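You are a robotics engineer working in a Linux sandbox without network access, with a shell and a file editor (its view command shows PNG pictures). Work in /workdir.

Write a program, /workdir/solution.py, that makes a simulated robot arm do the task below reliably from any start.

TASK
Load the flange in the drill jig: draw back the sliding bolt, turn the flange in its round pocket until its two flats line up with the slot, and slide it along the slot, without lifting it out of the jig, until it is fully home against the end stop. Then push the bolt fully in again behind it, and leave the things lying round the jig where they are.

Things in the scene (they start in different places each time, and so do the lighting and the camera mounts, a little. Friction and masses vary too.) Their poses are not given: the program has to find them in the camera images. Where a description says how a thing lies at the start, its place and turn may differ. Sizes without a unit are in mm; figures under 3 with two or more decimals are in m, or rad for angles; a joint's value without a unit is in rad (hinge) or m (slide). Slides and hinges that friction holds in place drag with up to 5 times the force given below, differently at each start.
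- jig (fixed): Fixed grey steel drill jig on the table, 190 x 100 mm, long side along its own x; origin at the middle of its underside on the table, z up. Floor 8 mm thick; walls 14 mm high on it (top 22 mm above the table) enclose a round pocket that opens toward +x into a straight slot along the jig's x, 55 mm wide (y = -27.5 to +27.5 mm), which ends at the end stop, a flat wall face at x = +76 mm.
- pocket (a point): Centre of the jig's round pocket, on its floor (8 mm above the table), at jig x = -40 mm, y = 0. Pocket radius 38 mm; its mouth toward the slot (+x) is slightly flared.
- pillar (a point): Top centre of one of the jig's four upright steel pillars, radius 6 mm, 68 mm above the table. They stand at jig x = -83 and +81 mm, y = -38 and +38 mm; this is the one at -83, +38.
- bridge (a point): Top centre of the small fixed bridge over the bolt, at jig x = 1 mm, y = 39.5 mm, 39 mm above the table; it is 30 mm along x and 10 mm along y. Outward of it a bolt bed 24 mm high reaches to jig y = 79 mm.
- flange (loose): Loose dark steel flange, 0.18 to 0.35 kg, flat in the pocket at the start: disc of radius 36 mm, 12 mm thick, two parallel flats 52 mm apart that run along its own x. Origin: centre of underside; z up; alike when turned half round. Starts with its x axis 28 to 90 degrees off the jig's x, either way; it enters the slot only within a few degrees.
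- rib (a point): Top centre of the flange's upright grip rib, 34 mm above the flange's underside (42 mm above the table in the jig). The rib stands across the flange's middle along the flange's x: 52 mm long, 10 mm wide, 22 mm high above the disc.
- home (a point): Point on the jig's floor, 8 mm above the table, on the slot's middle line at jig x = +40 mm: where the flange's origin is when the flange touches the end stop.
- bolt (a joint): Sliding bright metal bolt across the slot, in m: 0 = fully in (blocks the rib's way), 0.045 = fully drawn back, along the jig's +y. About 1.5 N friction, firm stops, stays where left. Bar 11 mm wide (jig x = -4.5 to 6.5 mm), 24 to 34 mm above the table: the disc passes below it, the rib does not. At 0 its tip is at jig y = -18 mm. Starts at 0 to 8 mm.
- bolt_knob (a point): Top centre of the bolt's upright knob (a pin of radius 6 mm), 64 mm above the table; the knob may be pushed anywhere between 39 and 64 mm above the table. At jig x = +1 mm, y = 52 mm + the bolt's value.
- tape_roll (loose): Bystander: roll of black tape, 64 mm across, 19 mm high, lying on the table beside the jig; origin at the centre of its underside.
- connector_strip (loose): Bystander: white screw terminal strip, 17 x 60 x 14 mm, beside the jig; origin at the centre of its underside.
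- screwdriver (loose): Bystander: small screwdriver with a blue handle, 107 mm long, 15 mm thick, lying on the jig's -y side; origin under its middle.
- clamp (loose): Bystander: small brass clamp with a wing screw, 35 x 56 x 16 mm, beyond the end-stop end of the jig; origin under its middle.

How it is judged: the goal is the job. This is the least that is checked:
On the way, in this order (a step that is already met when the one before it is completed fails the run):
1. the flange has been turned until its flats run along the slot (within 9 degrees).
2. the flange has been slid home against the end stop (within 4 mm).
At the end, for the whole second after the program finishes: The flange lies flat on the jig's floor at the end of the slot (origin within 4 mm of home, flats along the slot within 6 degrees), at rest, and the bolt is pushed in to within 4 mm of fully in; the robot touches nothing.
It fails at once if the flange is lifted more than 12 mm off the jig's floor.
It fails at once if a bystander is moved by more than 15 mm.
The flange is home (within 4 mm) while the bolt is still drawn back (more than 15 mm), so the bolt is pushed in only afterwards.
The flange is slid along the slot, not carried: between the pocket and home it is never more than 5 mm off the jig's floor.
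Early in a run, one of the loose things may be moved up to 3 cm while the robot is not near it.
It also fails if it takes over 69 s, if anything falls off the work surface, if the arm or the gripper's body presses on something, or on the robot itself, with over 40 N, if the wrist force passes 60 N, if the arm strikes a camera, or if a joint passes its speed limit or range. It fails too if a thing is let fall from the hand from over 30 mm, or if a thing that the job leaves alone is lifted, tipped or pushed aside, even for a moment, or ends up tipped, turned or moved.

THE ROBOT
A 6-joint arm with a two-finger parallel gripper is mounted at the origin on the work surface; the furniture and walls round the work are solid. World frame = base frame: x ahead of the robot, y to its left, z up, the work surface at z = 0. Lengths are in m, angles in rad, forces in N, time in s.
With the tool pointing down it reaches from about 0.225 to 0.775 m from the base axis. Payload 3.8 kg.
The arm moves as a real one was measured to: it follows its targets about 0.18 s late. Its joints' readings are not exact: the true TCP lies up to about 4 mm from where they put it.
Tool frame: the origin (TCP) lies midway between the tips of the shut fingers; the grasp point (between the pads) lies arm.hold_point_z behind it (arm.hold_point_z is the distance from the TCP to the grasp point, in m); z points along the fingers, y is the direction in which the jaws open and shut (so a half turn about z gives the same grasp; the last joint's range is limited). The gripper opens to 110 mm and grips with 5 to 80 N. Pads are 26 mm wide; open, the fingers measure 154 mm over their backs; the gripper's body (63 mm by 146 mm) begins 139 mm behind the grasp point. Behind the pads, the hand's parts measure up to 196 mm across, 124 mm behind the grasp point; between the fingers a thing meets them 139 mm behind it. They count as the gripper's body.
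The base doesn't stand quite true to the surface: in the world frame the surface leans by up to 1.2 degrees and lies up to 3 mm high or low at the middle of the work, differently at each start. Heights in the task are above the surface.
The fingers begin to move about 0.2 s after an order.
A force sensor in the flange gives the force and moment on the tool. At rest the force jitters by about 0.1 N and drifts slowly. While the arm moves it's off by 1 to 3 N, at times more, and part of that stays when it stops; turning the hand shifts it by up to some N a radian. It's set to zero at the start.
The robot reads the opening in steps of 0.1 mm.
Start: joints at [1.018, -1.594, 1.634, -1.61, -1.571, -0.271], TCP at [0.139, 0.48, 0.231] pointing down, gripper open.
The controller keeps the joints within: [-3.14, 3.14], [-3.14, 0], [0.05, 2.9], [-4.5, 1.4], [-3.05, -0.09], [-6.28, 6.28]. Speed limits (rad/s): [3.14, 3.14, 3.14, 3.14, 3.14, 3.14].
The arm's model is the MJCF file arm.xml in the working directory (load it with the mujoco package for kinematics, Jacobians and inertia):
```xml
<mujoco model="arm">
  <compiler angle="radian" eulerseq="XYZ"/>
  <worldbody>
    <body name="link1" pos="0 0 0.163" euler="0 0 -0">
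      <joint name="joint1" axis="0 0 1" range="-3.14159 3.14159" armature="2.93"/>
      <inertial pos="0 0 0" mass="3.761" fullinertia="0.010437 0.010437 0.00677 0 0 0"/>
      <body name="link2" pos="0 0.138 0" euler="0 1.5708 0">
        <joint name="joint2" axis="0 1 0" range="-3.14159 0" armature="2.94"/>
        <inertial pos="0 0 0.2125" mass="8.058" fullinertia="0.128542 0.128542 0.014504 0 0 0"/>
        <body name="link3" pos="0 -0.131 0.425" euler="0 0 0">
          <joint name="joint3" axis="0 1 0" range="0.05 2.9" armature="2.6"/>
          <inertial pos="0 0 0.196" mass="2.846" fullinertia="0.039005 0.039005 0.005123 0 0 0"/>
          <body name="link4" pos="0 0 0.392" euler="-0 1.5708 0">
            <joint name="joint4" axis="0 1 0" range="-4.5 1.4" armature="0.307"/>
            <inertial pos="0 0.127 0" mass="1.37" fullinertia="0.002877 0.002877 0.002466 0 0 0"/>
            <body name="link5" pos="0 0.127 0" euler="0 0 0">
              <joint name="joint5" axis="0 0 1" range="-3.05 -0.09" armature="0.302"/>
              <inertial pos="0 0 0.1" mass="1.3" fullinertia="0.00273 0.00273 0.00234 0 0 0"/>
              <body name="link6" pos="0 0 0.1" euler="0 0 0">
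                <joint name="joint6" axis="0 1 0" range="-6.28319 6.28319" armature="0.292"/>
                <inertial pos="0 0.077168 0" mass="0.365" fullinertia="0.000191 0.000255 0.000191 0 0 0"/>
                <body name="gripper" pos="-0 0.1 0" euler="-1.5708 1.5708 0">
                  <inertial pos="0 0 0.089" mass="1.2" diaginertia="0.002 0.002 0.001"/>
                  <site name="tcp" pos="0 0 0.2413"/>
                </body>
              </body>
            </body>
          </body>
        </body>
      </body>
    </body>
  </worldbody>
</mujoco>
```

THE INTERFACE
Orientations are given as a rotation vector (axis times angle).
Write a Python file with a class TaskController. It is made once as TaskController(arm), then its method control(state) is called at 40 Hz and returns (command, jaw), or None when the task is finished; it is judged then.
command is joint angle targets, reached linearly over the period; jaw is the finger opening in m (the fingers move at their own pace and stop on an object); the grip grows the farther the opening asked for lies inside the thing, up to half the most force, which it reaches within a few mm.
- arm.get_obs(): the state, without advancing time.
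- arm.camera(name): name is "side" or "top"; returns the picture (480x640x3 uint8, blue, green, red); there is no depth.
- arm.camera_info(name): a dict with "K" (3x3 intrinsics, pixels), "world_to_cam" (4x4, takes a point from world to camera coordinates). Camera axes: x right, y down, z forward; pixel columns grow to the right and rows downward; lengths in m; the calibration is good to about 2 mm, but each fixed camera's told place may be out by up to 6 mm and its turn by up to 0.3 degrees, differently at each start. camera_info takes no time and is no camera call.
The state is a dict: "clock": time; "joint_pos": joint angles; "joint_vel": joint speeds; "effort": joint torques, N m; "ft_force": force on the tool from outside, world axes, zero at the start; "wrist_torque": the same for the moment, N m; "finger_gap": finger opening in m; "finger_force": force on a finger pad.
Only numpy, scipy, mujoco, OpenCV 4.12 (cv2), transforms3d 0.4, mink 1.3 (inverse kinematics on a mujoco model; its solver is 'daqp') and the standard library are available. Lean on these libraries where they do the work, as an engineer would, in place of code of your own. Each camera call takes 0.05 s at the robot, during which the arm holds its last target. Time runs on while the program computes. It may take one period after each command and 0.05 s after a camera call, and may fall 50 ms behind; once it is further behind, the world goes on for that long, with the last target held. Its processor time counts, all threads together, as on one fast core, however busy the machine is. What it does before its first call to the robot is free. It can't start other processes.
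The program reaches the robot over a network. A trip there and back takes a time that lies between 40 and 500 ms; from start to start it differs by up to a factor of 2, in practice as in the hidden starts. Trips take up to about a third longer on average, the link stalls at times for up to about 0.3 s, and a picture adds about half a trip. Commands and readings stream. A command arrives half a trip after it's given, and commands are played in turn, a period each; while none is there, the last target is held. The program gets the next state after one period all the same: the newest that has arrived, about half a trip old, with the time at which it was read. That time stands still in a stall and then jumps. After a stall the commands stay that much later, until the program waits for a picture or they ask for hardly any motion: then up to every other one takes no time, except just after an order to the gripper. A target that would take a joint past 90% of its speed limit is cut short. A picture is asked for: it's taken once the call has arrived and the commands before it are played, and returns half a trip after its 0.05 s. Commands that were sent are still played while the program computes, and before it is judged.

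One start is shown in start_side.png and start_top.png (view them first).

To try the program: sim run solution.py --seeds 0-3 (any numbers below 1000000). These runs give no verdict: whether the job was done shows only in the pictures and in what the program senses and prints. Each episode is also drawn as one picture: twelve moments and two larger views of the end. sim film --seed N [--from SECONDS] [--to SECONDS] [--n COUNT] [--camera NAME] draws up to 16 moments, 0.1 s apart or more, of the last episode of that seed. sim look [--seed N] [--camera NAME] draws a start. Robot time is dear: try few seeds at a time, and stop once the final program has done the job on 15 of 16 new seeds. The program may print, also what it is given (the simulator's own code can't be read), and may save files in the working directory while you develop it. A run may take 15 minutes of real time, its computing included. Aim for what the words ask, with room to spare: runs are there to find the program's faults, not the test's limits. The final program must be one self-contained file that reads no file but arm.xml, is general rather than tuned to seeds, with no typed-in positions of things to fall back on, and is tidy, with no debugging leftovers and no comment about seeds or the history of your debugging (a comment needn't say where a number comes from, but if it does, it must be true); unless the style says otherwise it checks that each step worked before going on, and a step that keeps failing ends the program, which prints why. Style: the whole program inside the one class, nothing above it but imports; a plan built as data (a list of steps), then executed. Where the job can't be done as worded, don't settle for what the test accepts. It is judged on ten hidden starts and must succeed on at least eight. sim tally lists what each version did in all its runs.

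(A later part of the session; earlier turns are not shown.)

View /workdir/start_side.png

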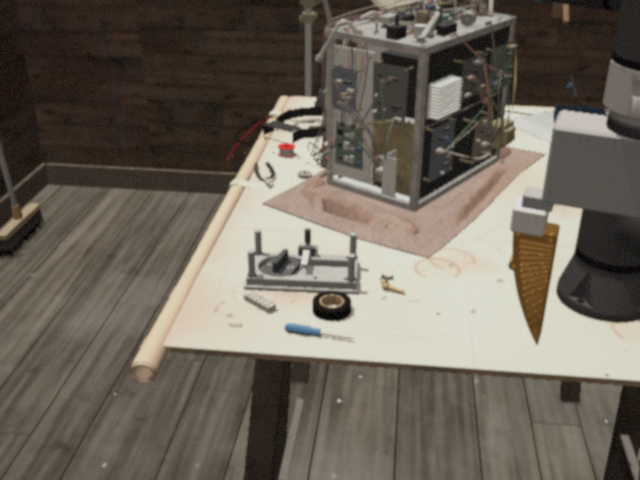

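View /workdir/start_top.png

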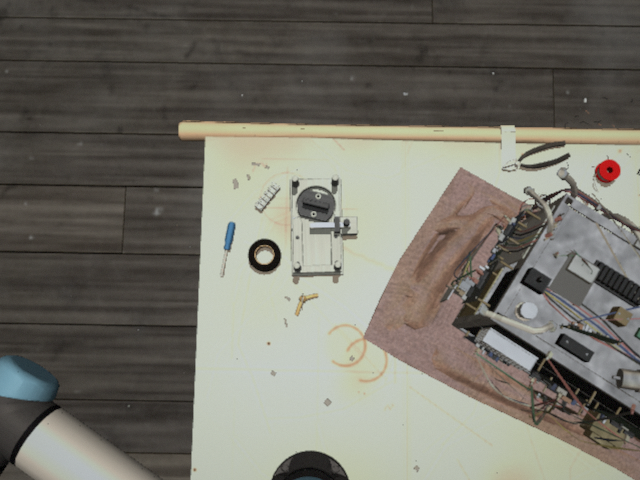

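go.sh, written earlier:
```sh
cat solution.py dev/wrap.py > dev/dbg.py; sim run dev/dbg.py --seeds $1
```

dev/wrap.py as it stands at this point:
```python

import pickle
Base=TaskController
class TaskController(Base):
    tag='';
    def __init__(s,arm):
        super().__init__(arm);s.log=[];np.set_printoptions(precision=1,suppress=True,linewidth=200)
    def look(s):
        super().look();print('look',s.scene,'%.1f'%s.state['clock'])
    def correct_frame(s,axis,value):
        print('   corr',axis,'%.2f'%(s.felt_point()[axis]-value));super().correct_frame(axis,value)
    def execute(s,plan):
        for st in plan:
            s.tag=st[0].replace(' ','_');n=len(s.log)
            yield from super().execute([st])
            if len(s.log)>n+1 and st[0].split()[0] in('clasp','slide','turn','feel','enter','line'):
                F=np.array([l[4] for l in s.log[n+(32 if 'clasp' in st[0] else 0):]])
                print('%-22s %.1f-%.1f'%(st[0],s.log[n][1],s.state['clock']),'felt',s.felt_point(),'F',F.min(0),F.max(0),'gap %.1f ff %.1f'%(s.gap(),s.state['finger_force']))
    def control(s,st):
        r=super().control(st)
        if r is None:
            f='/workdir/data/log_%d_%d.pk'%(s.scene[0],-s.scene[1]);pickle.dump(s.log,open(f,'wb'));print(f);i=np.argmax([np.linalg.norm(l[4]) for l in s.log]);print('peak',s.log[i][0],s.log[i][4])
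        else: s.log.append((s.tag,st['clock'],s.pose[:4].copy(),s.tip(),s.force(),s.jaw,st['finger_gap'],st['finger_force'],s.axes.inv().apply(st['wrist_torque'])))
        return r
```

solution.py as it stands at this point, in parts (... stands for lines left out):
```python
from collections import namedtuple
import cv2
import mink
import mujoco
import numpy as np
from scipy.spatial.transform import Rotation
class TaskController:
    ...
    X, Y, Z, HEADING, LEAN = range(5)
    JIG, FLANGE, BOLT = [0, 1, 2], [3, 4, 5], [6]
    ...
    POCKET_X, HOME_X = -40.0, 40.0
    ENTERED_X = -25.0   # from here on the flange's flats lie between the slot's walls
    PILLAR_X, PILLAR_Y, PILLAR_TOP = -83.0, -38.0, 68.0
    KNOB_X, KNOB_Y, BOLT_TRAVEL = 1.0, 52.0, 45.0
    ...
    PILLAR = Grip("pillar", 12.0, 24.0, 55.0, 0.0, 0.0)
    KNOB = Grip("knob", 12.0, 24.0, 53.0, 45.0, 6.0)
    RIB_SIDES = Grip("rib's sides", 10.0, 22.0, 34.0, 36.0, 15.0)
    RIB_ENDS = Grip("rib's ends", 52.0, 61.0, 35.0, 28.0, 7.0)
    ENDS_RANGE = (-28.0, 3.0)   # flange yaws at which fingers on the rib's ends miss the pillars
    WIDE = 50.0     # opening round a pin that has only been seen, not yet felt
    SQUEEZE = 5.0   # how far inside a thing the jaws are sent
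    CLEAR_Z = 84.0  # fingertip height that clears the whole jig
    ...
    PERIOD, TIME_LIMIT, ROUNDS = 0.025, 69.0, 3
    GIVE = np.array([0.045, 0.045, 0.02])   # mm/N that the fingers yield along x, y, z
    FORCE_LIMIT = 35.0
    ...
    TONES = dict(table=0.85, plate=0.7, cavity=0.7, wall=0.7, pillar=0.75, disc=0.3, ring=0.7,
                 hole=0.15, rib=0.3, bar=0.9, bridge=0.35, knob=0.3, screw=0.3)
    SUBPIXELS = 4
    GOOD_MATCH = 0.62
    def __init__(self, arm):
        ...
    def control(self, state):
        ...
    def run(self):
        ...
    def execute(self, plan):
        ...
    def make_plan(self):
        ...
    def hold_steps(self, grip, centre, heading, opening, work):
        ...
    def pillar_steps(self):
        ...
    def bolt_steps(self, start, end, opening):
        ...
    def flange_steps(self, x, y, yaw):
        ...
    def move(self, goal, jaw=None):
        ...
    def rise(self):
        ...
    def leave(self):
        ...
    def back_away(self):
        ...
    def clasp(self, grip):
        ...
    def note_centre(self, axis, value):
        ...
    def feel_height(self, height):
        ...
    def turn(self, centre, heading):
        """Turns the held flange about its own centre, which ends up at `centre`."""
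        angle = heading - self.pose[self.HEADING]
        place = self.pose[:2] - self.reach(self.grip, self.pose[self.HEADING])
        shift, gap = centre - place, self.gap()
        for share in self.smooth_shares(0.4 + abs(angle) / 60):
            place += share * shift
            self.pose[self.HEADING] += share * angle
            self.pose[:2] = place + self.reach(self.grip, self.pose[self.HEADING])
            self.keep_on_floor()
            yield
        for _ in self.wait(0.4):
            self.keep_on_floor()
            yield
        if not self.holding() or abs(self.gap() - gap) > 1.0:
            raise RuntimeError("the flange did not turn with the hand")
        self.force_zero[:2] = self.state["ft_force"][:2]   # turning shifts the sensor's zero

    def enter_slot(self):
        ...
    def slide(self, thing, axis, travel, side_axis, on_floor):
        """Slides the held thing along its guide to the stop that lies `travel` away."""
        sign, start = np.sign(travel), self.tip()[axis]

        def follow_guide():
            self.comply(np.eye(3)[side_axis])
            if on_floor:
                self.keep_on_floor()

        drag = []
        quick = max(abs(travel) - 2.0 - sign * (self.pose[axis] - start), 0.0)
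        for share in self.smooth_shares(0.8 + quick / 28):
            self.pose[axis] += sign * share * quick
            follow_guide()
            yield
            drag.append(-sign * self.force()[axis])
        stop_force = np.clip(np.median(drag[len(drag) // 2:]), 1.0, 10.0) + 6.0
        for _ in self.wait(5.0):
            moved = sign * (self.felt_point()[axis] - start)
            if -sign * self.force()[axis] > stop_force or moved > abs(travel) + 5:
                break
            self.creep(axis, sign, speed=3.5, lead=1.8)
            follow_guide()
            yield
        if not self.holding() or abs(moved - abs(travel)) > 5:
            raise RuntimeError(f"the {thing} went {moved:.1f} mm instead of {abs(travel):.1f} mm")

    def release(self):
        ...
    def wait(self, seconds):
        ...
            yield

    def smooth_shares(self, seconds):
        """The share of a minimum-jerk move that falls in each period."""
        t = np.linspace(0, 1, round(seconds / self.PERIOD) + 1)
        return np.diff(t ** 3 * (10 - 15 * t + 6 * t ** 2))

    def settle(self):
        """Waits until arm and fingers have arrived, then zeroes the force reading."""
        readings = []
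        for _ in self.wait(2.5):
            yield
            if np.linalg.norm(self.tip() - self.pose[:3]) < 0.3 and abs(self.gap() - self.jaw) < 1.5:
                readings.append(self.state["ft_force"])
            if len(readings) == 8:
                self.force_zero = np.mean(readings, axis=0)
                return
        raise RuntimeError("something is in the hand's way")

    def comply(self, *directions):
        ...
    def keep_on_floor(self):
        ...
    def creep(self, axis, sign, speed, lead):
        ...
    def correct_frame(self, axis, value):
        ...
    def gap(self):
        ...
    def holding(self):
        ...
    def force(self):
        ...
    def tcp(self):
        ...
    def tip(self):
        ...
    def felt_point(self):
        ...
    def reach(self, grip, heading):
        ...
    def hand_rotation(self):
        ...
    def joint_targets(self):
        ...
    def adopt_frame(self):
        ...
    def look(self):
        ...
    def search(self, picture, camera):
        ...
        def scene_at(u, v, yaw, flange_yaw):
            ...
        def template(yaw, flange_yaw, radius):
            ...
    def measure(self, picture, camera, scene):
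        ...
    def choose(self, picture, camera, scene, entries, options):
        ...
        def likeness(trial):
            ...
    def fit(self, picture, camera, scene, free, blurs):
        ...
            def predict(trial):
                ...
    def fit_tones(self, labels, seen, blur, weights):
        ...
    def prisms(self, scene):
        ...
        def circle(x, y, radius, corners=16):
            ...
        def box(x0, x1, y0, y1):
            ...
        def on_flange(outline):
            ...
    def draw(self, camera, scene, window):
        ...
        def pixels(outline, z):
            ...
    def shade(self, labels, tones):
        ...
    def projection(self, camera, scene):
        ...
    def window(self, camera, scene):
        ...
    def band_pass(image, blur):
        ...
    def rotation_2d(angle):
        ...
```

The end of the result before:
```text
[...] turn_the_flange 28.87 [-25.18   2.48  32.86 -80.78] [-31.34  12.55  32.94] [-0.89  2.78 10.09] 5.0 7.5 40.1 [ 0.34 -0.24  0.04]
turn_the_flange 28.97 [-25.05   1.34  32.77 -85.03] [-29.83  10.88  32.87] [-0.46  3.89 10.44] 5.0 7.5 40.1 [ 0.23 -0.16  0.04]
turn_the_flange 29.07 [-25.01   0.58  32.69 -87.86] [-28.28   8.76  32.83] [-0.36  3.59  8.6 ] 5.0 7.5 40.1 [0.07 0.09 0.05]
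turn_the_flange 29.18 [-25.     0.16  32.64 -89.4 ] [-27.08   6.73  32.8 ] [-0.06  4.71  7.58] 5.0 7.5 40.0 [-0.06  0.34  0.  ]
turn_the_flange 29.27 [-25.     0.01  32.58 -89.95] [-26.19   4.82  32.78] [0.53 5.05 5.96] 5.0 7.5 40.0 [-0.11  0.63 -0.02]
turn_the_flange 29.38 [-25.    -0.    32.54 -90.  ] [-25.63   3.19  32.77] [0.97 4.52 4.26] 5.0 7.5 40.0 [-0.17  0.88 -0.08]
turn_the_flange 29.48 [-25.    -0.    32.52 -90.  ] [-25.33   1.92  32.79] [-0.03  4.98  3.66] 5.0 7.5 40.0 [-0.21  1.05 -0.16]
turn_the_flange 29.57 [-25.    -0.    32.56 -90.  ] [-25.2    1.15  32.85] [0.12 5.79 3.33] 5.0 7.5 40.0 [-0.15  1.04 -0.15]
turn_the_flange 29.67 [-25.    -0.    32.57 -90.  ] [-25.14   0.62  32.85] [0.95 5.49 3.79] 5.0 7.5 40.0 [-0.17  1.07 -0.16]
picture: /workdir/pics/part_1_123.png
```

```bash
cd /workdir; python - <<'E'
s=open('solution.py').read()
def rep(a,b):
    global s
    assert s.count(a)==1,a
    s=s.replace(a,b)
rep("for share in self.smooth_shares(0.4 + abs(angle) / 60):","for share in self.even_shares(abs(angle) / 48):")
rep('''    def settle(self):''','''    def even_shares(self, seconds):
        """The same for a move at even speed, which a smooth start and stop lengthen by 0.6 s."""
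        cruise = np.ones(max(round(seconds / self.PERIOD), 1))
        return np.convolve(cruise / len(cruise), self.smooth_shares(0.6))

    def settle(self):''')
rep("self.smooth_shares(0.8 + quick / 28)","self.even_shares(quick / 28)")
open('solution.py','w').write(s)
w=open('dev/wrap.py').read().replace("st['wrist_torque'])))","st['wrist_torque']),r[0].copy(),st['joint_pos'],s.axes.inv().as_matrix()@s.tcp().rotation().as_matrix()))")
open('dev/wrap.py','w').write(w)
E
sh dev/go.sh 123
cat > dev/lag.py <<'E'
import pickle,sys,numpy as np
np.set_printoptions(precision=2,suppress=True,linewidth=200)
L=pickle.load(open(sys.argv[1],'rb'))
I=[i for i,l in enumerate(L) if l[0]=='turn_the_flange']
for i in range(I[0],I[-1],4):
    l=L[i];R=l[11];c=l[3]+R@(L[I[0]][11].T@(np.array([*(L[I[0]][2][:2]-15*np.array([-np.sin(np.radians(L[I[0]][2][3])),np.cos(np.radians(L[I[0]][2][3]))])),8])-L[I[0]][3]))
    up=R@L[I[0]][11].T@[0,0,1]
    print('%.2f h %.0f'%(l[1],l[2][3]),'centre',c,'tilt',np.degrees(up[:2]),'F',l[4])
for tag in('turn_the_flange','go_over_the_knob','go_over_the_pillar',"go_over_the_rib's_ends"):
    I=[i for i,l in enumerate(L) if l[0]==tag];I=np.arange(I[0],I[0]+np.argmax(np.diff(I+[1e9])>1)+12)
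    C=np.array([l[9] for l in L]);Q=np.array([L[i][10] for i in I]);t=np.array([L[i][1] for i in I]);k=np.arange(len(L))*.025+np.median(t-I*.025)
    ds=np.arange(0.1,.6,.002)
    print(tag,[round(ds[np.argmin([np.std(np.interp(t-d,k,C[:,j])-Q[:,j]) for d in ds])],3) for j in range(6)],np.ptp(Q,axis=0))
E
python dev/lag.py data/log_531_219.pk
```

```text
seed 123: ran (58.47 s, 1.05 s of it while the program computed)
  peaks (forces smoothed over 0.04 s; joint_speed as a share of its limit): {'wrist_N': 19.2, 'joint_speed': 0.79}
  printed:
    look [ 531.1 -219.6  161.7  -41.2   -0.1   63.1    7.9] 0.0
    clasp the pillar       4.6-8.9 felt [-83.1 -33.2  55. ] F [-1.3 -0.5 -3.1] [ 0.4 16.8  0.4] gap 7.8 ff 37.1
       corr 1 4.81
       corr 2 -0.41
    feel the pillar's top  9.8-13.6 felt [-83.1 -38.   68. ] F [-0.9 -0.7 -0.8] [0.9 0.8 3.6] gap 0.4 ff 2.0
    clasp the knob         15.9-20.1 felt [ 2.5 66.  52.8] F [-2.  -3.8 -1.6] [15.2  1.4  6.5] gap 8.2 ff 40.0
       corr 0 1.45
    slide the bolt         20.1-23.6 felt [  1.  104.4  52.7] F [ -1.7 -11.1  -1.2] [3.2 1.2 4.2] gap 8.2 ff 40.0
    clasp the rib's sides  26.2-28.4 felt [-34.4  13.3  34. ] F [-0.4 -0.3 -0.1] [0.4 0.6 0.6] gap 7.4 ff 40.0
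    turn the flange        28.4-31.3 felt [-53.7   6.7  34.9] F [-0.1 -1.9 -0.2] [10.   4.6 12.1] gap 7.4 ff 40.0
    clasp the rib's ends   34.5-36.4 felt [-37.    6.3  35. ] F [-0.8 -0.4 -0.3] [0.5 0.2 0.6] gap 48.5 ff 40.0
    line the flats up      36.4-37.9 felt [-40.2   7.1  35.2] F [-0.2 -1.  -0. ] [2.2 0.3 5. ] gap 48.5 ff 40.0
    enter the slot         37.9-40.0 felt [-25.    7.5  35.3] F [-1.7 -0.8  1.3] [0.3 0.2 3.2] gap 48.5 ff 40.0
    slide the flange       40.0-44.0 felt [40.3  8.3 35.9] F [-7.  -1.  -0.5] [-0.6  0.5  3.3] gap 48.5 ff 40.0
    clasp the knob         46.7-49.0 felt [  0.9 103.   53. ] F [-1.1 -0.6 -0.3] [0.4 0.4 0.4] gap 8.1 ff 40.0
       corr 0 -0.05
    slide the bolt         49.0-52.4 felt [ 1.1 58.  53.1] F [-2.5 -0.6 -4.1] [ 0.3 11.   0.4] gap 8.1 ff 40.0
    look [ 531.1 -219.6  161.7   40.3    0.5    0.7    0.3] 56.5
    Done: flange at x 40.3, y 0.5 mm, 0.7 deg; bolt at 0.3 mm.
    /workdir/data/log_531_219.pk
    peak let_go_of_the_knob [  5.9 -17.9   7.5]
seed 123 drawn, picture: /workdir/pics/film_22_123.png
1 run
28.41 h -27 centre [-41.2  -0.1   8. ] tilt [-0. -0.] F [ 0.25 -0.04  0.44]
28.52 h -27 centre [-41.2   -0.09   8.01] tilt [ 0. -0.] F [ 0.18  0.23 -0.16]
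28.61 h -26 centre [-41.19  -0.09   8.  ] tilt [ 0. -0.] F [-0.09 -0.21  0.4 ]
28.73 h -24 centre [-41.21  -0.08   7.98] tilt [ 0. -0.] F [ 0.5  -0.03  1.93]
28.82 h -20 centre [-41.29  -0.02   7.95] tilt [ 0.02 -0.01] F [ 0.04 -0.44  2.4 ]
28.93 h -16 centre [-41.37   0.07   7.91] tilt [ 0.02 -0.01] F [-0.07 -0.37  2.4 ]
29.02 h -11 centre [-41.5    0.13   7.89] tilt [ 0.04 -0.01] F [ 0.23 -0.15  3.92]
29.12 h -6 centre [-41.63   0.15   7.88] tilt [0.06 0.01] F [ 1.19 -0.12  4.73]
29.22 h -1 centre [-41.74   0.13   7.88] tilt [0.08 0.04] F [ 0.87 -0.13  4.33]
29.32 h 4 centre [-41.81   0.1    7.89] tilt [0.09 0.06] F [ 1.35 -0.1   6.4 ]
29.43 h 8 centre [-41.82   0.07   7.92] tilt [0.1  0.07] F [ 0.49 -0.55  6.99]
29.51 h 13 centre [-41.81   0.06   7.94] tilt [0.1  0.08] F [ 2.12 -0.47  6.09]
29.62 h 18 centre [-41.64   0.07   7.95] tilt [0.08 0.1 ] F [ 4.89 -0.97  8.53]
29.73 h 23 centre [-41.55   0.02   8.  ] tilt [0.08 0.1 ] F [ 3.9  -1.08  8.1 ]
29.82 h 28 centre [-41.51   0.05   8.04] tilt [0.08 0.11] F [ 4.83 -0.38  7.76]
29.93 h 32 centre [-41.26   0.12   8.08] tilt [0.05 0.1 ] F [ 7.01 -0.72 10.31]
30.02 h 37 centre [-41.19   0.1    8.15] tilt [0.05 0.11] F [ 6.18 -0.11  9.22]
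30.12 h 42 centre [-41.19   0.13   8.21] tilt [0.05 0.12] F [6.07 0.45 9.  ]
30.21 h 47 centre [-40.96   0.24   8.25] tilt [0.03 0.11] F [ 8.88  0.85 10.6 ]
30.32 h 51 centre [-40.87   0.21   8.33] tilt [0.02 0.12] F [ 7.99 -0.17 11.03]
30.42 h 56 centre [-40.92   0.18   8.4 ] tilt [0.03 0.13] F [5.63 1.84 8.52]
30.52 h 60 centre [-40.7    0.35   8.45] tilt [0.   0.11] F [ 9.31  1.2  12.01]
30.62 h 63 centre [-40.64   0.28   8.52] tilt [-0.01  0.11] F [ 9.41  0.94 10.35]
30.70 h 64 centre [-40.67   0.25   8.59] tilt [0.   0.11] F [5.86 2.24 7.05]
30.82 h 64 centre [-40.55   0.32   8.67] tilt [0.01 0.07] F [4.22 3.62 5.24]
30.92 h 64 centre [-40.43   0.33   8.74] tilt [0.03 0.04] F [4.01 4.23 3.83]
31.02 h 64 centre [-40.35   0.3    8.8 ] tilt [0.05 0.01] F [3.69 4.04 3.  ]
31.12 h 64 centre [-40.36   0.25   8.88] tilt [ 0.06 -0.01] F [2.99 3.83 2.95]
31.23 h 64 centre [-40.32   0.18   8.89] tilt [ 0.06 -0.01] F [3.13 4.56 2.76]
turn_the_flange [np.float64(0.326), np.float64(0.324), np.float64(0.328), np.float64(0.328), np.float64(0.328), np.float64(0.328)] [0.23 0.34 0.84 1.42 0.49 1.92]
go_over_the_knob [np.float64(0.502), np.float64(0.496), np.float64(0.496), np.float64(0.494), np.float64(0.502), np.float64(0.504)] [0.2  0.13 0.45 0.49 0.74 1.28]
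go_over_the_pillar [np.float64(0.336), np.float64(0.336), np.float64(0.336), np.float64(0.336), np.float64(0.1), np.float64(0.334)] [1.55 0.7  0.52 0.31 0.   0.27]
go_over_the_rib's_ends [np.float64(0.318), np.float64(0.334), np.float64(0.324), np.float64(0.322), np.float64(0.318), np.float64(0.326)] [0.2  0.33 0.8  1.32 0.39 1.81]
```

```bash
cd /workdir; python - <<'E'
s=open('solution.py').read()
def rep(a,b):
    global s
    assert s.count(a)==1,a
    s=s.replace(a,b)
rep("        shift, gap = centre - place, self.gap()\n","        gap = self.gap()\n")
rep("            place += share * shift\n","            place += 0.1 * (centre - place)\n")
rep('"""Turns the held flange about its own centre, which ends up at `centre`."""','"""Eases the held flange to `centre` and turns it there."""')
open('solution.py','w').write(s)
E
sh dev/go.sh 102,117,142,151
```

```text
seed 102: ran (57.3 s, 0.82 s of it while the program computed)
  peaks (forces smoothed over 0.04 s; joint_speed as a share of its limit): {'wrist_N': 26.87, 'joint_speed': 0.81}
  printed:
    look [ 442.4 -152.1  169.3  -39.6   -0.4  -82.2    9.4] 0.0
    clasp the pillar       4.0-8.4 felt [-83.  -35.4  55.1] F [-0.8 -0.4 -4. ] [ 0.6 14.3  0.4] gap 7.7 ff 31.7
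       corr 1 2.62
       corr 2 -3.22
    feel the pillar's top  9.3-13.8 felt [-83.1 -38.   68. ] F [-0.6 -0.6 -1.4] [1.3 0.8 3.6] gap 0.4 ff 2.2
    clasp the knob         16.1-20.1 felt [ 5.1 67.8 52.6] F [-2.4 -5.3 -2.7] [24.2  3.3 10. ] gap 8.2 ff 39.9
       corr 0 4.09
    slide the bolt         20.2-23.6 felt [  0.9 104.5  52.4] F [ -1.8 -10.2  -1.9] [2.2 1.5 3.1] gap 8.2 ff 40.0
    clasp the rib's sides  26.2-28.3 felt [-41.5  14.5  34. ] F [-0.4 -0.5 -0.4] [0.8 0.4 0.6] gap 7.4 ff 40.0
    turn the flange        28.3-30.4 felt [-53.8   6.9  34.8] F [-1.  -0.6 -0.3] [1.2 2.  9.6] gap 7.4 ff 40.0
    clasp the rib's ends   33.5-35.4 felt [-36.9   6.3  35. ] F [-0.6 -0.3 -0.4] [0.2 0.4 0.4] gap 48.4 ff 40.0
    line the flats up      35.4-37.0 felt [-40.3   7.3  35.2] F [-0.4 -0.7 -0.2] [1.1 1.6 5.9] gap 48.4 ff 40.0
    enter the slot         37.0-39.2 felt [-24.9   7.5  35.2] F [-1.5 -1.1  1.3] [0.4 0.4 3.1] gap 48.4 ff 40.0
    slide the flange       39.2-43.3 felt [40.1  8.2 35.1] F [-6.5 -1.5 -2.5] [0.1 0.4 2.8] gap 48.4 ff 40.0
    clasp the knob         46.0-48.1 felt [  0.8 102.9  53. ] F [-2.2 -0.5 -0.8] [0.6 0.8 0.4] gap 7.9 ff 40.0
       corr 0 -0.18
    slide the bolt         48.1-51.7 felt [ 1.3 58.  53.3] F [-2.  -1.1 -3.3] [ 1.  10.5  0.9] gap 7.9 ff 40.0
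    look [ 442.4 -152.1  169.3   39.4    0.5    0.5    1. ] 55.5
    Done: flange at x 39.4, y 0.5 mm, 0.5 deg; bolt at 1.0 mm.
    /workdir/data/log_442_152.pk
    peak clasp_the_knob [24.2 -5.3  9.7]
seed 117: ran (57.18 s, 1.04 s of it while the program computed)
  peaks (forces smoothed over 0.04 s; joint_speed as a share of its limit): {'wrist_N': 24.81, 'joint_speed': 0.8}
  printed:
    look [ 504.6 -220.3  173.7  -40.3   -0.3   76.4    1. ] 0.0
    clasp the pillar       4.7-8.5 felt [-83.  -37.5  55. ] F [-0.6 -0.5 -0.7] [0.3 3.  0.6] gap 7.8 ff 34.8
       corr 1 0.53
       corr 2 -1.38
    feel the pillar's top  9.4-13.3 felt [-83.1 -38.   68. ] F [-0.8 -1.1 -1.1] [0.9 0.5 3.7] gap 0.4 ff 1.6
    clasp the knob         15.7-19.6 felt [-5.8 58.1 53.2] F [-23.9  -2.6  -8.3] [0.9 3.5 1.4] gap 7.9 ff 40.0
       corr 0 -6.83
    slide the bolt         19.7-23.1 felt [  0.9 102.3  52.8] F [-1.3 -8.2 -2.1] [2.2 0.5 1.6] gap 7.9 ff 40.0
    clasp the rib's sides  25.7-27.7 felt [-36.8  14.3  34. ] F [-0.5 -0.3 -0.2] [0.6 0.3 0.5] gap 7.4 ff 40.0
    turn the flange        27.7-30.3 felt [-53.7   6.9  35. ] F [-2.3 -8.4 -0.1] [0.6 0.1 8.6] gap 7.4 ff 40.1
    clasp the rib's ends   33.5-35.5 felt [-37.    6.3  35. ] F [-0.8 -0.4 -0.3] [0.2 0.4 0.5] gap 48.4 ff 40.0
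    line the flats up      35.5-37.0 felt [-40.2   7.3  35.2] F [-2.8 -1.9  0. ] [0.6 0.2 4.3] gap 48.4 ff 40.0
    enter the slot         37.0-39.0 felt [-24.9   7.5  35.2] F [-1.1 -1.8  0.9] [0.4 0.5 2.3] gap 48.4 ff 40.0
    slide the flange       39.0-42.9 felt [40.   8.  35.3] F [-7.  -1.9 -1.5] [-0.1 -0.4  2.5] gap 48.4 ff 40.0
    clasp the knob         45.6-47.7 felt [  0.8 102.9  53. ] F [-2.1 -0.5 -1.1] [0.5 0.5 0.4] gap 7.9 ff 40.0
       corr 0 -0.23
    slide the bolt         47.7-51.1 felt [ 1.1 58.  53.4] F [-1.7 -1.3 -1.9] [1.1 7.7 1.5] gap 7.9 ff 40.0
    look [ 504.6 -220.3  173.7   39.5    1.4    0.2   -0. ] 55.2
    Done: flange at x 39.5, y 1.4 mm, 0.2 deg; bolt at -0.0 mm.
    /workdir/data/log_504_220.pk
    peak clasp_the_knob [-23.9   3.3  -7.8]
seed 142: ran (56.43 s, 1.43 s of it while the program computed)
  peaks (forces smoothed over 0.04 s; joint_speed as a share of its limit): {'wrist_N': 22.25, 'joint_speed': 0.8}
  printed:
    look [ 480.1 -150.1  214.7  -39.7    0.6   60.1    3.2] 0.0
    clasp the pillar       4.3-8.3 felt [-83.  -32.1  55.4] F [-2.9 -0.7 -8.7] [ 0.5 16.9  0.8] gap 7.8 ff 32.7
       corr 1 5.90
       corr 2 -2.36
    feel the pillar's top  9.2-13.8 felt [-83.  -37.9  68. ] F [-0.5 -0.7 -1. ] [0.9 0.9 3.8] gap 0.4 ff 2.2
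    clasp the knob         16.1-20.0 felt [ 0.6 61.2 53. ] F [-2.3 -0.4 -1.1] [0.6 0.8 0.5] gap 8.1 ff 40.0
       corr 0 -0.36
    slide the bolt         20.0-23.4 felt [  0.6 103.1  52.5] F [ -2.1 -11.3  -1.4] [1.4 0.6 2.5] gap 8.1 ff 40.1
    clasp the rib's sides  26.0-28.0 felt [-32.1  13.6  34. ] F [-0.5 -0.5 -0.2] [1.1 0.3 0.6] gap 7.4 ff 40.0
    turn the flange        28.0-30.2 felt [-24.9   0.3  33.5] F [-3.  -0.5 -0.2] [0.9 4.6 6.8] gap 7.4 ff 40.0
    clasp the rib's ends   33.4-35.3 felt [-39.9   7.   35. ] F [-0.3 -0.3 -0.5] [1.2 0.7 0.5] gap 48.5 ff 40.0
    line the flats up      35.3-36.3 felt [-40.1   7.2  35. ] F [ 0.  -1.3 -0.1] [1.1 0.6 3.5] gap 48.5 ff 40.0
    enter the slot         36.3-38.4 felt [-25.1   8.2  34.9] F [-3.5 -0.8  0.7] [0.2 2.  3.6] gap 48.5 ff 40.0
    slide the flange       38.4-42.4 felt [40.3  8.9 34.8] F [-8.4 -1.8  1.7] [-2.3  0.7  4. ] gap 48.5 ff 40.0
    clasp the knob         45.2-47.3 felt [  0.5 102.9  53. ] F [-3.  -0.4 -0.7] [0.4 0.8 0.4] gap 8.1 ff 40.0
       corr 0 -0.53
    slide the bolt         47.3-50.5 felt [ 1.4 58.1 53.6] F [-1.1 -0.6 -2.8] [0.7 7.6 0.7] gap 8.1 ff 39.9
    look [ 480.1 -150.1  214.7   40.2    1.6    0.3    0.7] 54.4
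    Done: flange at x 40.2, y 1.6 mm, 0.3 deg; bolt at 0.7 mm.
    /workdir/data/log_480_150.pk
    peak let_go_of_the_knob [  3.1 -22.2   7.7]
seed 151: ran (55.69 s, 1.31 s of it while the program computed)
  peaks (forces smoothed over 0.04 s; joint_speed as a share of its limit): {'wrist_N': 23.38, 'joint_speed': 0.73}
  printed:
    look [ 514.3 -155.1  196.8  -41.3    0.5  -40.5    2.9] 0.0
    clasp the pillar       4.5-8.8 felt [-83.  -36.6  55.1] F [-1.4 -0.5 -3.3] [1.  7.9 0.9] gap 7.8 ff 37.7
       corr 1 1.39
       corr 2 0.06
    feel the pillar's top  9.6-12.9 felt [-83.  -37.9  68. ] F [-0.4 -0.7 -0.7] [0.9 0.4 3.5] gap 0.4 ff 2.0
    clasp the knob         15.2-19.4 felt [-1.7 60.5 53.2] F [-17.1  -3.3  -5.5] [1.3 5.3 1.6] gap 8.2 ff 39.9
       corr 0 -2.71
    slide the bolt         19.4-22.3 felt [  1.3 101.9  53.8] F [  0.1 -11.2  -1. ] [4.5 0.8 8.2] gap 8.2 ff 40.1
    clasp the rib's sides  24.8-26.8 felt [-52.7  10.2  34. ] F [-0.4 -0.5 -0.3] [0.5 0.4 0.5] gap 7.5 ff 40.0
    turn the flange        26.8-30.6 felt [-25.1   0.1  32.3] F [-2.6 -4.2 -0.1] [1.3 0.9 6.2] gap 7.5 ff 40.0
    clasp the rib's ends   33.8-35.6 felt [-40.1   6.9  35. ] F [-1.  -0.4 -0.4] [0.1 0.3 0.5] gap 48.5 ff 40.0
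    line the flats up      35.6-36.6 felt [-40.1   7.1  35. ] F [-0.4 -1.7  0. ] [0.7 0.1 3.3] gap 48.5 ff 40.0
    enter the slot         36.6-38.5 felt [-24.8   8.   34.7] F [-2.8 -0.3  0.9] [0.2 1.3 3.2] gap 48.5 ff 40.0
    slide the flange       38.5-42.4 felt [39.3  8.1 33.9] F [-8.1 -1.5  0. ] [-1.5  1.   2.9] gap 48.5 ff 40.0
    clasp the knob         45.0-47.0 felt [  1.1 103.   53. ] F [-0.6 -0.3 -0.5] [0.8 0.6 0.4] gap 8.2 ff 40.0
       corr 0 0.07
    slide the bolt         47.0-50.1 felt [ 0.7 58.3 52.3] F [ -4.1  -0.1 -10.1] [ 0.6 11.2 -0.1] gap 8.2 ff 39.8
    look [ 514.3 -155.1  196.8   39.4    1.4    0.5   -0.4] 54.0
    Done: flange at x 39.4, y 1.4 mm, 0.5 deg; bolt at -0.4 mm.
    /workdir/data/log_514_155.pk
    peak let_go_of_the_knob [ -6.2  19.9 -14.8]
seed 102 drawn, picture: /workdir/pics/film_26_102.png
seed 117 drawn, picture: /workdir/pics/film_26_117.png
seed 142 drawn, picture: /workdir/pics/film_26_142.png
seed 151 drawn, picture: /workdir/pics/film_26_151.png
4 run
```

View /workdir/pics/film_26_117.png

```bash
cd /workdir; awk 'length>100{print FILENAME": "FNR": "length}' solution.py; sed -n 1,330p solution.py
```

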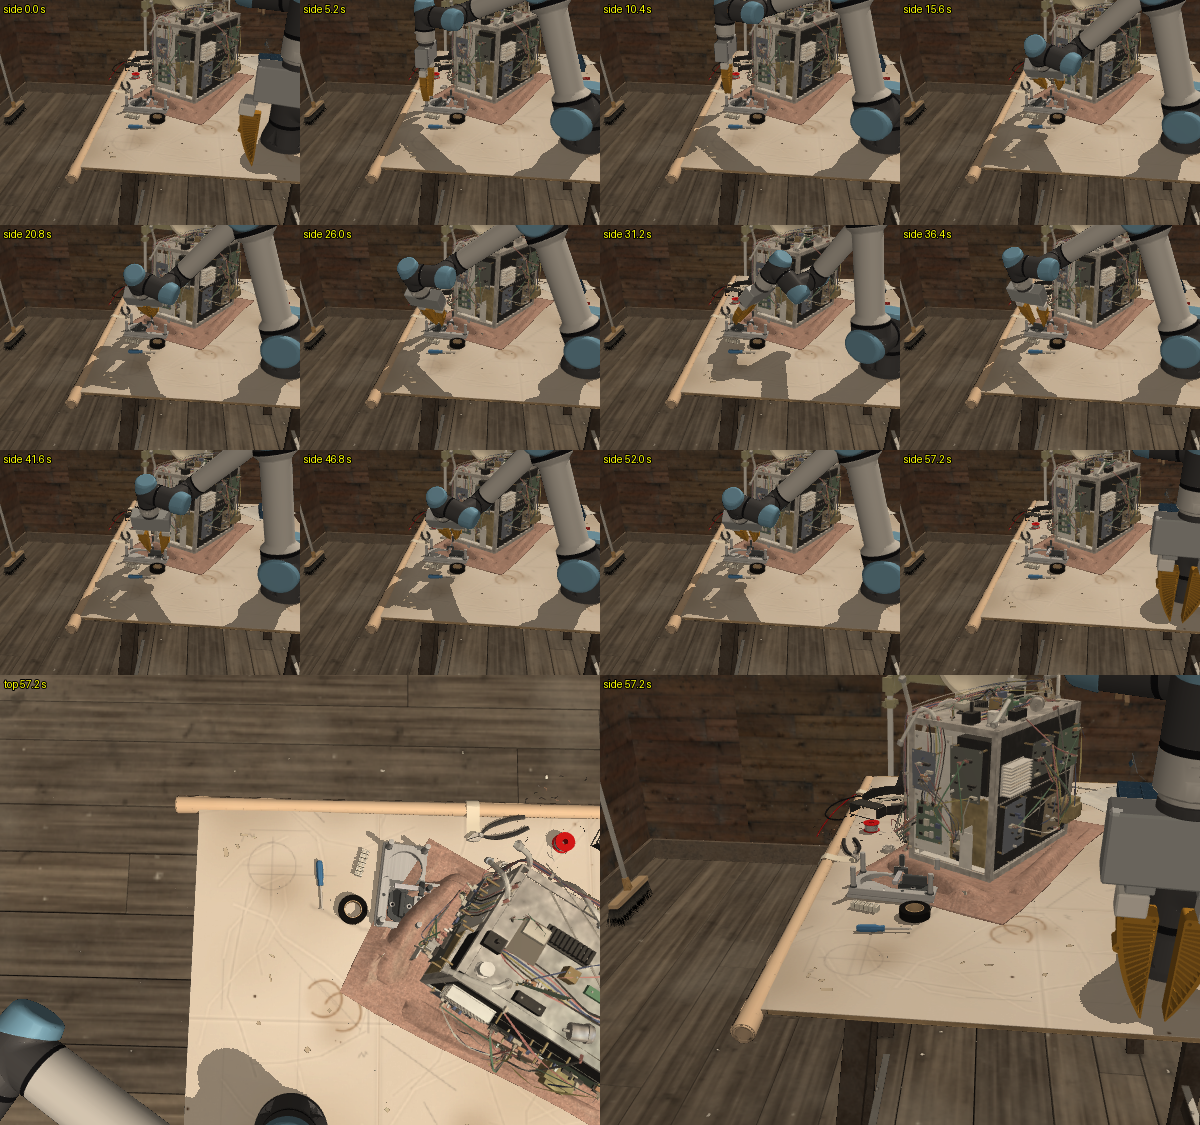

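```text
solution.py: 139: 103
solution.py: 340: 101
solution.py: 457: 110
solution.py: 509: 102
from collections import namedtuple

import cv2
import mink
import mujoco
import numpy as np
from scipy.spatial.transform import Rotation


class TaskController:
    """Loads the flange in the drill jig.

    Each round looks at the jig from above, plans what is left to do as a list of steps and
    executes it; the job is done when a look leaves nothing to plan. Camera and arm disagree
    by more than the jig's clearances, so the jig's place is corrected by touch.

    An upright hand would bring the forearm down on the machine that stands on the bolt's side
    of the jig, so the hand leans away from it. It can only lean along its pads; the rib is
    therefore held across for most of the turn, and lengthwise for the rest and for the slide.

    Lengths are in mm, angles in degrees, forces in N. A hand pose is [x, y, z, heading, lean]
    in the jig's frame: at heading 0 the jaws close along x and the wrist leans toward -y.
    A scene is [jig x, y, yaw (in the world), flange x, y, yaw, bolt (in the jig's frame)].
    """

    X, Y, Z, HEADING, LEAN = range(5)
    JIG, FLANGE, BOLT = [0, 1, 2], [3, 4, 5], [6]

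    # The jig.
    POCKET_X, HOME_X = -40.0, 40.0
    ENTERED_X = -25.0   # from here on the flange's flats lie between the slot's walls
    PILLAR_X, PILLAR_Y, PILLAR_TOP = -83.0, -38.0, 68.0
    KNOB_X, KNOB_Y, BOLT_TRAVEL = 1.0, 52.0, 45.0

    # Grips: the thing's width, the jaw opening round it, the fingertips' height, the lean, and
    # how far past the thing's centre the leaning tips reach.
    Grip = namedtuple("Grip", "name width opening z lean reach")
    PILLAR = Grip("pillar", 12.0, 24.0, 55.0, 0.0, 0.0)
    KNOB = Grip("knob", 12.0, 24.0, 53.0, 45.0, 6.0)
    RIB_SIDES = Grip("rib's sides", 10.0, 22.0, 34.0, 36.0, 15.0)
    RIB_ENDS = Grip("rib's ends", 52.0, 61.0, 35.0, 28.0, 7.0)
    ENDS_RANGE = (-28.0, 3.0)   # flange yaws at which fingers on the rib's ends miss the pillars
    WIDE = 50.0     # opening round a pin that has only been seen, not yet felt
    SQUEEZE = 5.0   # how far inside a thing the jaws are sent
    CLEAR_Z = 84.0  # fingertip height that clears the whole jig

    # Motion and touch.
    PERIOD, TIME_LIMIT, ROUNDS = 0.025, 69.0, 3
    GIVE = np.array([0.045, 0.045, 0.02])   # mm/N that the fingers yield along x, y, z
    FORCE_LIMIT = 35.0

    # Rough brightness of each part's top face; the fit refines these for every picture.
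    TONES = dict(table=0.85, plate=0.7, cavity=0.7, wall=0.7, pillar=0.75, disc=0.3, ring=0.7,
                 hole=0.15, rib=0.3, bar=0.9, bridge=0.35, knob=0.3, screw=0.3)
    SUBPIXELS = 4
    GOOD_MATCH = 0.62

    def __init__(self, arm):
        self.arm = arm
        model = mujoco.MjModel.from_xml_path("arm.xml")
        self.commanded = mink.Configuration(model)
        self.measured = mink.Configuration(model)
        self.ik_task = mink.FrameTask("tcp", "site", position_cost=1.0, orientation_cost=1.0)
        self.ik_limits = [mink.ConfigurationLimit(model)]
        self.rough_tones = np.outer(list(self.TONES.values()), [1.0, 0.5, 0.5]).ravel()
        self.state = self.scene = self.pose = self.rest_place = None
        self.grip = self.PILLAR
        self.origin = self.axes = None   # the jig's frame, in the arm's own coordinates
        self.felt = set()                # axes along which touch has corrected that frame
        self.force_zero = np.zeros(3)
        self.jaw = self.WIDE
        self.job = self.run()

    def control(self, state):
        self.state = state
        try:
            next(self.job)
        except StopIteration:
            return None
        return self.joint_targets(), self.jaw / 1000

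    # ---------------------------------------------------------------- plan and execution

    def run(self):
        """Looks, plans and executes until nothing is left to do; yields once per period."""
        for rounds_left in range(self.ROUNDS, -1, -1):
            try:
                self.look()
            except RuntimeError as fault:
                print(f"Stopped: {fault}.")
                return
            plan = self.make_plan()
            seen = "flange at x {:.1f}, y {:.1f} mm, {:.1f} deg; bolt at {:.1f} mm".format(
                *self.scene[3:])
            if not plan:
                print(f"Done: {seen}.")
                return
            seconds_per_step = 1.3
            if self.state["clock"] + seconds_per_step * len(plan) > self.TIME_LIMIT:
                print(f"Stopped, no time for another try: {seen}.")
                return
            if not rounds_left:
                print(f"Stopped after {self.ROUNDS} tries: {seen}.")
                return
            try:
                yield from self.execute(plan)
            except RuntimeError as fault:
                print(f"Step failed: {fault}.")
                yield from self.back_away()

    def execute(self, plan):
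        for name, action, *arguments in plan:
            for _ in action(*arguments):
                if np.linalg.norm(self.force()) > self.FORCE_LIMIT:
                    raise RuntimeError(f"too much force in '{name}'")
                yield

    def make_plan(self):
        """The steps still needed for the last scene seen: (name, action, arguments...)."""
        flange_x, flange_y, flange_yaw, bolt = self.scene[3:]
        flange_home = abs(flange_x - self.HOME_X) < 3 and abs(flange_yaw) < 5
        if flange_home and bolt < 3:
            return []
        plan = []
        if not {self.Y, self.Z} <= self.felt:
            plan += self.pillar_steps()
        if not flange_home:
            if bolt < self.BOLT_TRAVEL - 3:
                plan += self.bolt_steps(bolt, self.BOLT_TRAVEL, self.WIDE)
            plan += self.flange_steps(flange_x, flange_y, flange_yaw)
            bolt = self.BOLT_TRAVEL
        plan += self.bolt_steps(bolt, 0.0, self.KNOB.opening)
        return plan + [("leave the jig", self.leave)]

    def hold_steps(self, grip, centre, heading, opening, work):
        """Takes hold of a thing, does the steps in `work`, lets go and rises."""
        x, y = centre + self.reach(grip, heading)
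        return [
            (f"go over the {grip.name}", self.move, [x, y, self.CLEAR_Z, heading, grip.lean], opening),
            (f"straddle the {grip.name}", self.move, [x, y, grip.z, heading, grip.lean]),
            (f"clasp the {grip.name}", self.clasp, grip),
            *work,
            (f"let go of the {grip.name}", self.release),
            ("rise", self.rise),
        ]

    def pillar_steps(self):
        steps = self.hold_steps(self.PILLAR, [self.PILLAR_X, self.PILLAR_Y], -90.0, self.WIDE, [
            ("note the jig's y", self.note_centre, self.Y, self.PILLAR_Y),
        ])
        return steps + [
            ("feel the pillar's top", self.feel_height, self.PILLAR_TOP),
            ("rise", self.rise),
        ]

    def bolt_steps(self, start, end, opening):
        return self.hold_steps(self.KNOB, [self.KNOB_X, self.KNOB_Y + start], 0.0, opening, [
            ("note the jig's x", self.note_centre, self.X, self.KNOB_X),
            ("slide the bolt", self.slide, "bolt", self.Y, end - start, self.X, False),
        ])

    def flange_steps(self, x, y, yaw):
        steps = []
        if not self.ENDS_RANGE[0] <= yaw <= self.ENDS_RANGE[1]:
            # Of two ways to end the turn, take the one that leans more to the robot's left.
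            handover = self.ENDS_RANGE[0] + 2
            end_yaw, end_heading = min([(0.0, -90.0), (handover, handover + 90)],
                                       key=lambda end: np.cos(np.radians(self.scene[2] + end[1])))
            heading = yaw - np.copysign(90.0, yaw)
            steps += self.hold_steps(self.RIB_SIDES, [x, y], heading, self.RIB_SIDES.opening, [
                ("turn the flange", self.turn, [self.POCKET_X, 0.0], end_heading),
            ])
            x, y, yaw = self.POCKET_X, 0.0, end_yaw
        travel = self.HOME_X - max(x, self.ENTERED_X)
        return steps + self.hold_steps(self.RIB_ENDS, [x, y], yaw, self.RIB_ENDS.opening, [
            ("line the flats up", self.turn, [x, 0.0], 0.0),
            ("enter the slot", self.enter_slot),
            ("slide the flange", self.slide, "flange", self.X, travel, self.Y, True),
        ])

    # ---------------------------------------------------------------- actions

    def move(self, goal, jaw=None):
        """Free move of the hand."""
        if jaw is not None:
            self.jaw = jaw
        change = np.array(goal) - self.pose
        distance = np.linalg.norm(change[:3])
        seconds = max(0.1 * np.sqrt(distance), distance / 270, np.abs(change[3:]).max() / 65, 0.3)
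        for share in self.smooth_shares(seconds):
            self.pose += share * change
            yield

    def rise(self):
        yield from self.move([*self.pose[:2], self.CLEAR_Z, *self.pose[3:]])

    def leave(self):
        """Returns to the starting place, out of the camera's view of the jig."""
        yield from self.move([*self.rest_place, self.pose[self.HEADING], 0.0])

    def back_away(self):
        """After a fault: takes the load off the hand, lets go and leaves."""
        self.pose[:3] = self.tip()
        self.jaw = max(self.jaw, self.grip.opening)
        yield from self.wait(0.7)
        yield from self.rise()
        yield from self.leave()

    def clasp(self, grip):
        """Closes the jaws slowly, yielding until the thing lies midway between them."""
        self.grip = grip
        yield from self.settle()
        closing = self.hand_rotation().apply([0.0, 1.0, 0.0])
        shut = grip.width - self.SQUEEZE
        while self.jaw > shut:
            self.jaw = max(self.jaw - 16 * self.PERIOD, shut)
            self.comply(closing)
            yield
        steady = 0
        for _ in self.wait(3.0):
            self.comply(*np.eye(3))
            yield
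            centred = abs(self.force() @ closing) < 3.0
            held = self.holding() and shut - 1 < self.gap() < grip.width + 1
            steady = steady + 1 if centred and held else 0
            if steady >= 10:
                return
        raise RuntimeError(f"no steady hold on the {grip.name} (gap {self.gap():.1f} mm)")

    def note_centre(self, axis, value):
        """Takes the clasped pin as the reference for the jig's place along one axis."""
        self.correct_frame(axis, value)
        yield

    def feel_height(self, height):
        """Touches a top face of known height with the shut fingers."""
        self.jaw = 0.0
        yield from self.move([*self.pose[:2], height + 11, *self.pose[3:]])
        yield from self.settle()
        for _ in self.wait(7.0):
            if self.force()[self.Z] > 4.0:
                self.correct_frame(self.Z, height)
                self.pose[self.Z] = height + 1.0
                return
            self.creep(self.Z, -1.0, speed=5.0, lead=1.4)
            yield
            if self.tip()[self.Z] < height - 13:
                break
        raise RuntimeError("felt no top on the pillar")

    def turn(self, centre, heading):
        """Eases the held flange to `centre` and turns it there."""
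        angle = heading - self.pose[self.HEADING]
        place = self.pose[:2] - self.reach(self.grip, self.pose[self.HEADING])
        gap = self.gap()
        for share in self.even_shares(abs(angle) / 48):
            place += 0.1 * (centre - place)
            self.pose[self.HEADING] += share * angle
            self.pose[:2] = place + self.reach(self.grip, self.pose[self.HEADING])
            self.keep_on_floor()
            yield
        for _ in self.wait(0.4):
            self.keep_on_floor()
            yield
        if not self.holding() or abs(self.gap() - gap) > 1.0:
            raise RuntimeError("the flange did not turn with the hand")
        self.force_zero[:2] = self.state["ft_force"][:2]   # turning shifts the sensor's zero

    def enter_slot(self):
        """Eases the flange through the slot's mouth, where it could jam."""
        for _ in self.wait(4.0):
            if self.tip()[self.X] > self.ENTERED_X:
                return
            if self.force()[self.X] < -18.0:
                break
            self.creep(self.X, 1.0, speed=9.0, lead=3.0)
            self.comply(np.eye(3)[self.Y])
            self.keep_on_floor()
            yield
        raise RuntimeError("the flange jams in the slot's mouth")

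    def slide(self, thing, axis, travel, side_axis, on_floor):
        """Slides the held thing along its guide to the stop that lies `travel` away."""
        sign, start = np.sign(travel), self.tip()[axis]

        def follow_guide():
            self.comply(np.eye(3)[side_axis])
            if on_floor:
                self.keep_on_floor()

        drag = []
        quick = max(abs(travel) - 2.0 - sign * (self.pose[axis] - start), 0.0)
        for share in self.even_shares(quick / 28):
            self.pose[axis] += sign * share * quick
            follow_guide()
            yield
            drag.append(-sign * self.force()[axis])
        stop_force = np.clip(np.median(drag[len(drag) // 2:]), 1.0, 10.0) + 6.0
        for _ in self.wait(5.0):
            moved = sign * (self.felt_point()[axis] - start)
            if -sign * self.force()[axis] > stop_force or moved > abs(travel) + 5:
                break
            self.creep(axis, sign, speed=3.5, lead=1.8)
            follow_guide()
            yield
        if not self.holding() or abs(moved - abs(travel)) > 5:
            raise RuntimeError(f"the {thing} went {moved:.1f} mm instead of {abs(travel):.1f} mm")

    def release(self):
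        """Takes the load off the fingers and opens them."""
        self.pose[:2] = self.tip()[:2]
        self.jaw = self.grip.opening
        for _ in self.wait(2.0):
            yield
            if self.gap() > self.grip.width + 4:
                return
        raise RuntimeError("the fingers did not open")

    # ---------------------------------------------------------------- motion and touch

    def wait(self, seconds):
        for _ in range(round(seconds / self.PERIOD)):
            yield

    def smooth_shares(self, seconds):
        """The share of a minimum-jerk move that falls in each period."""
        t = np.linspace(0, 1, round(seconds / self.PERIOD) + 1)
        return np.diff(t ** 3 * (10 - 15 * t + 6 * t ** 2))

    def even_shares(self, seconds):
```

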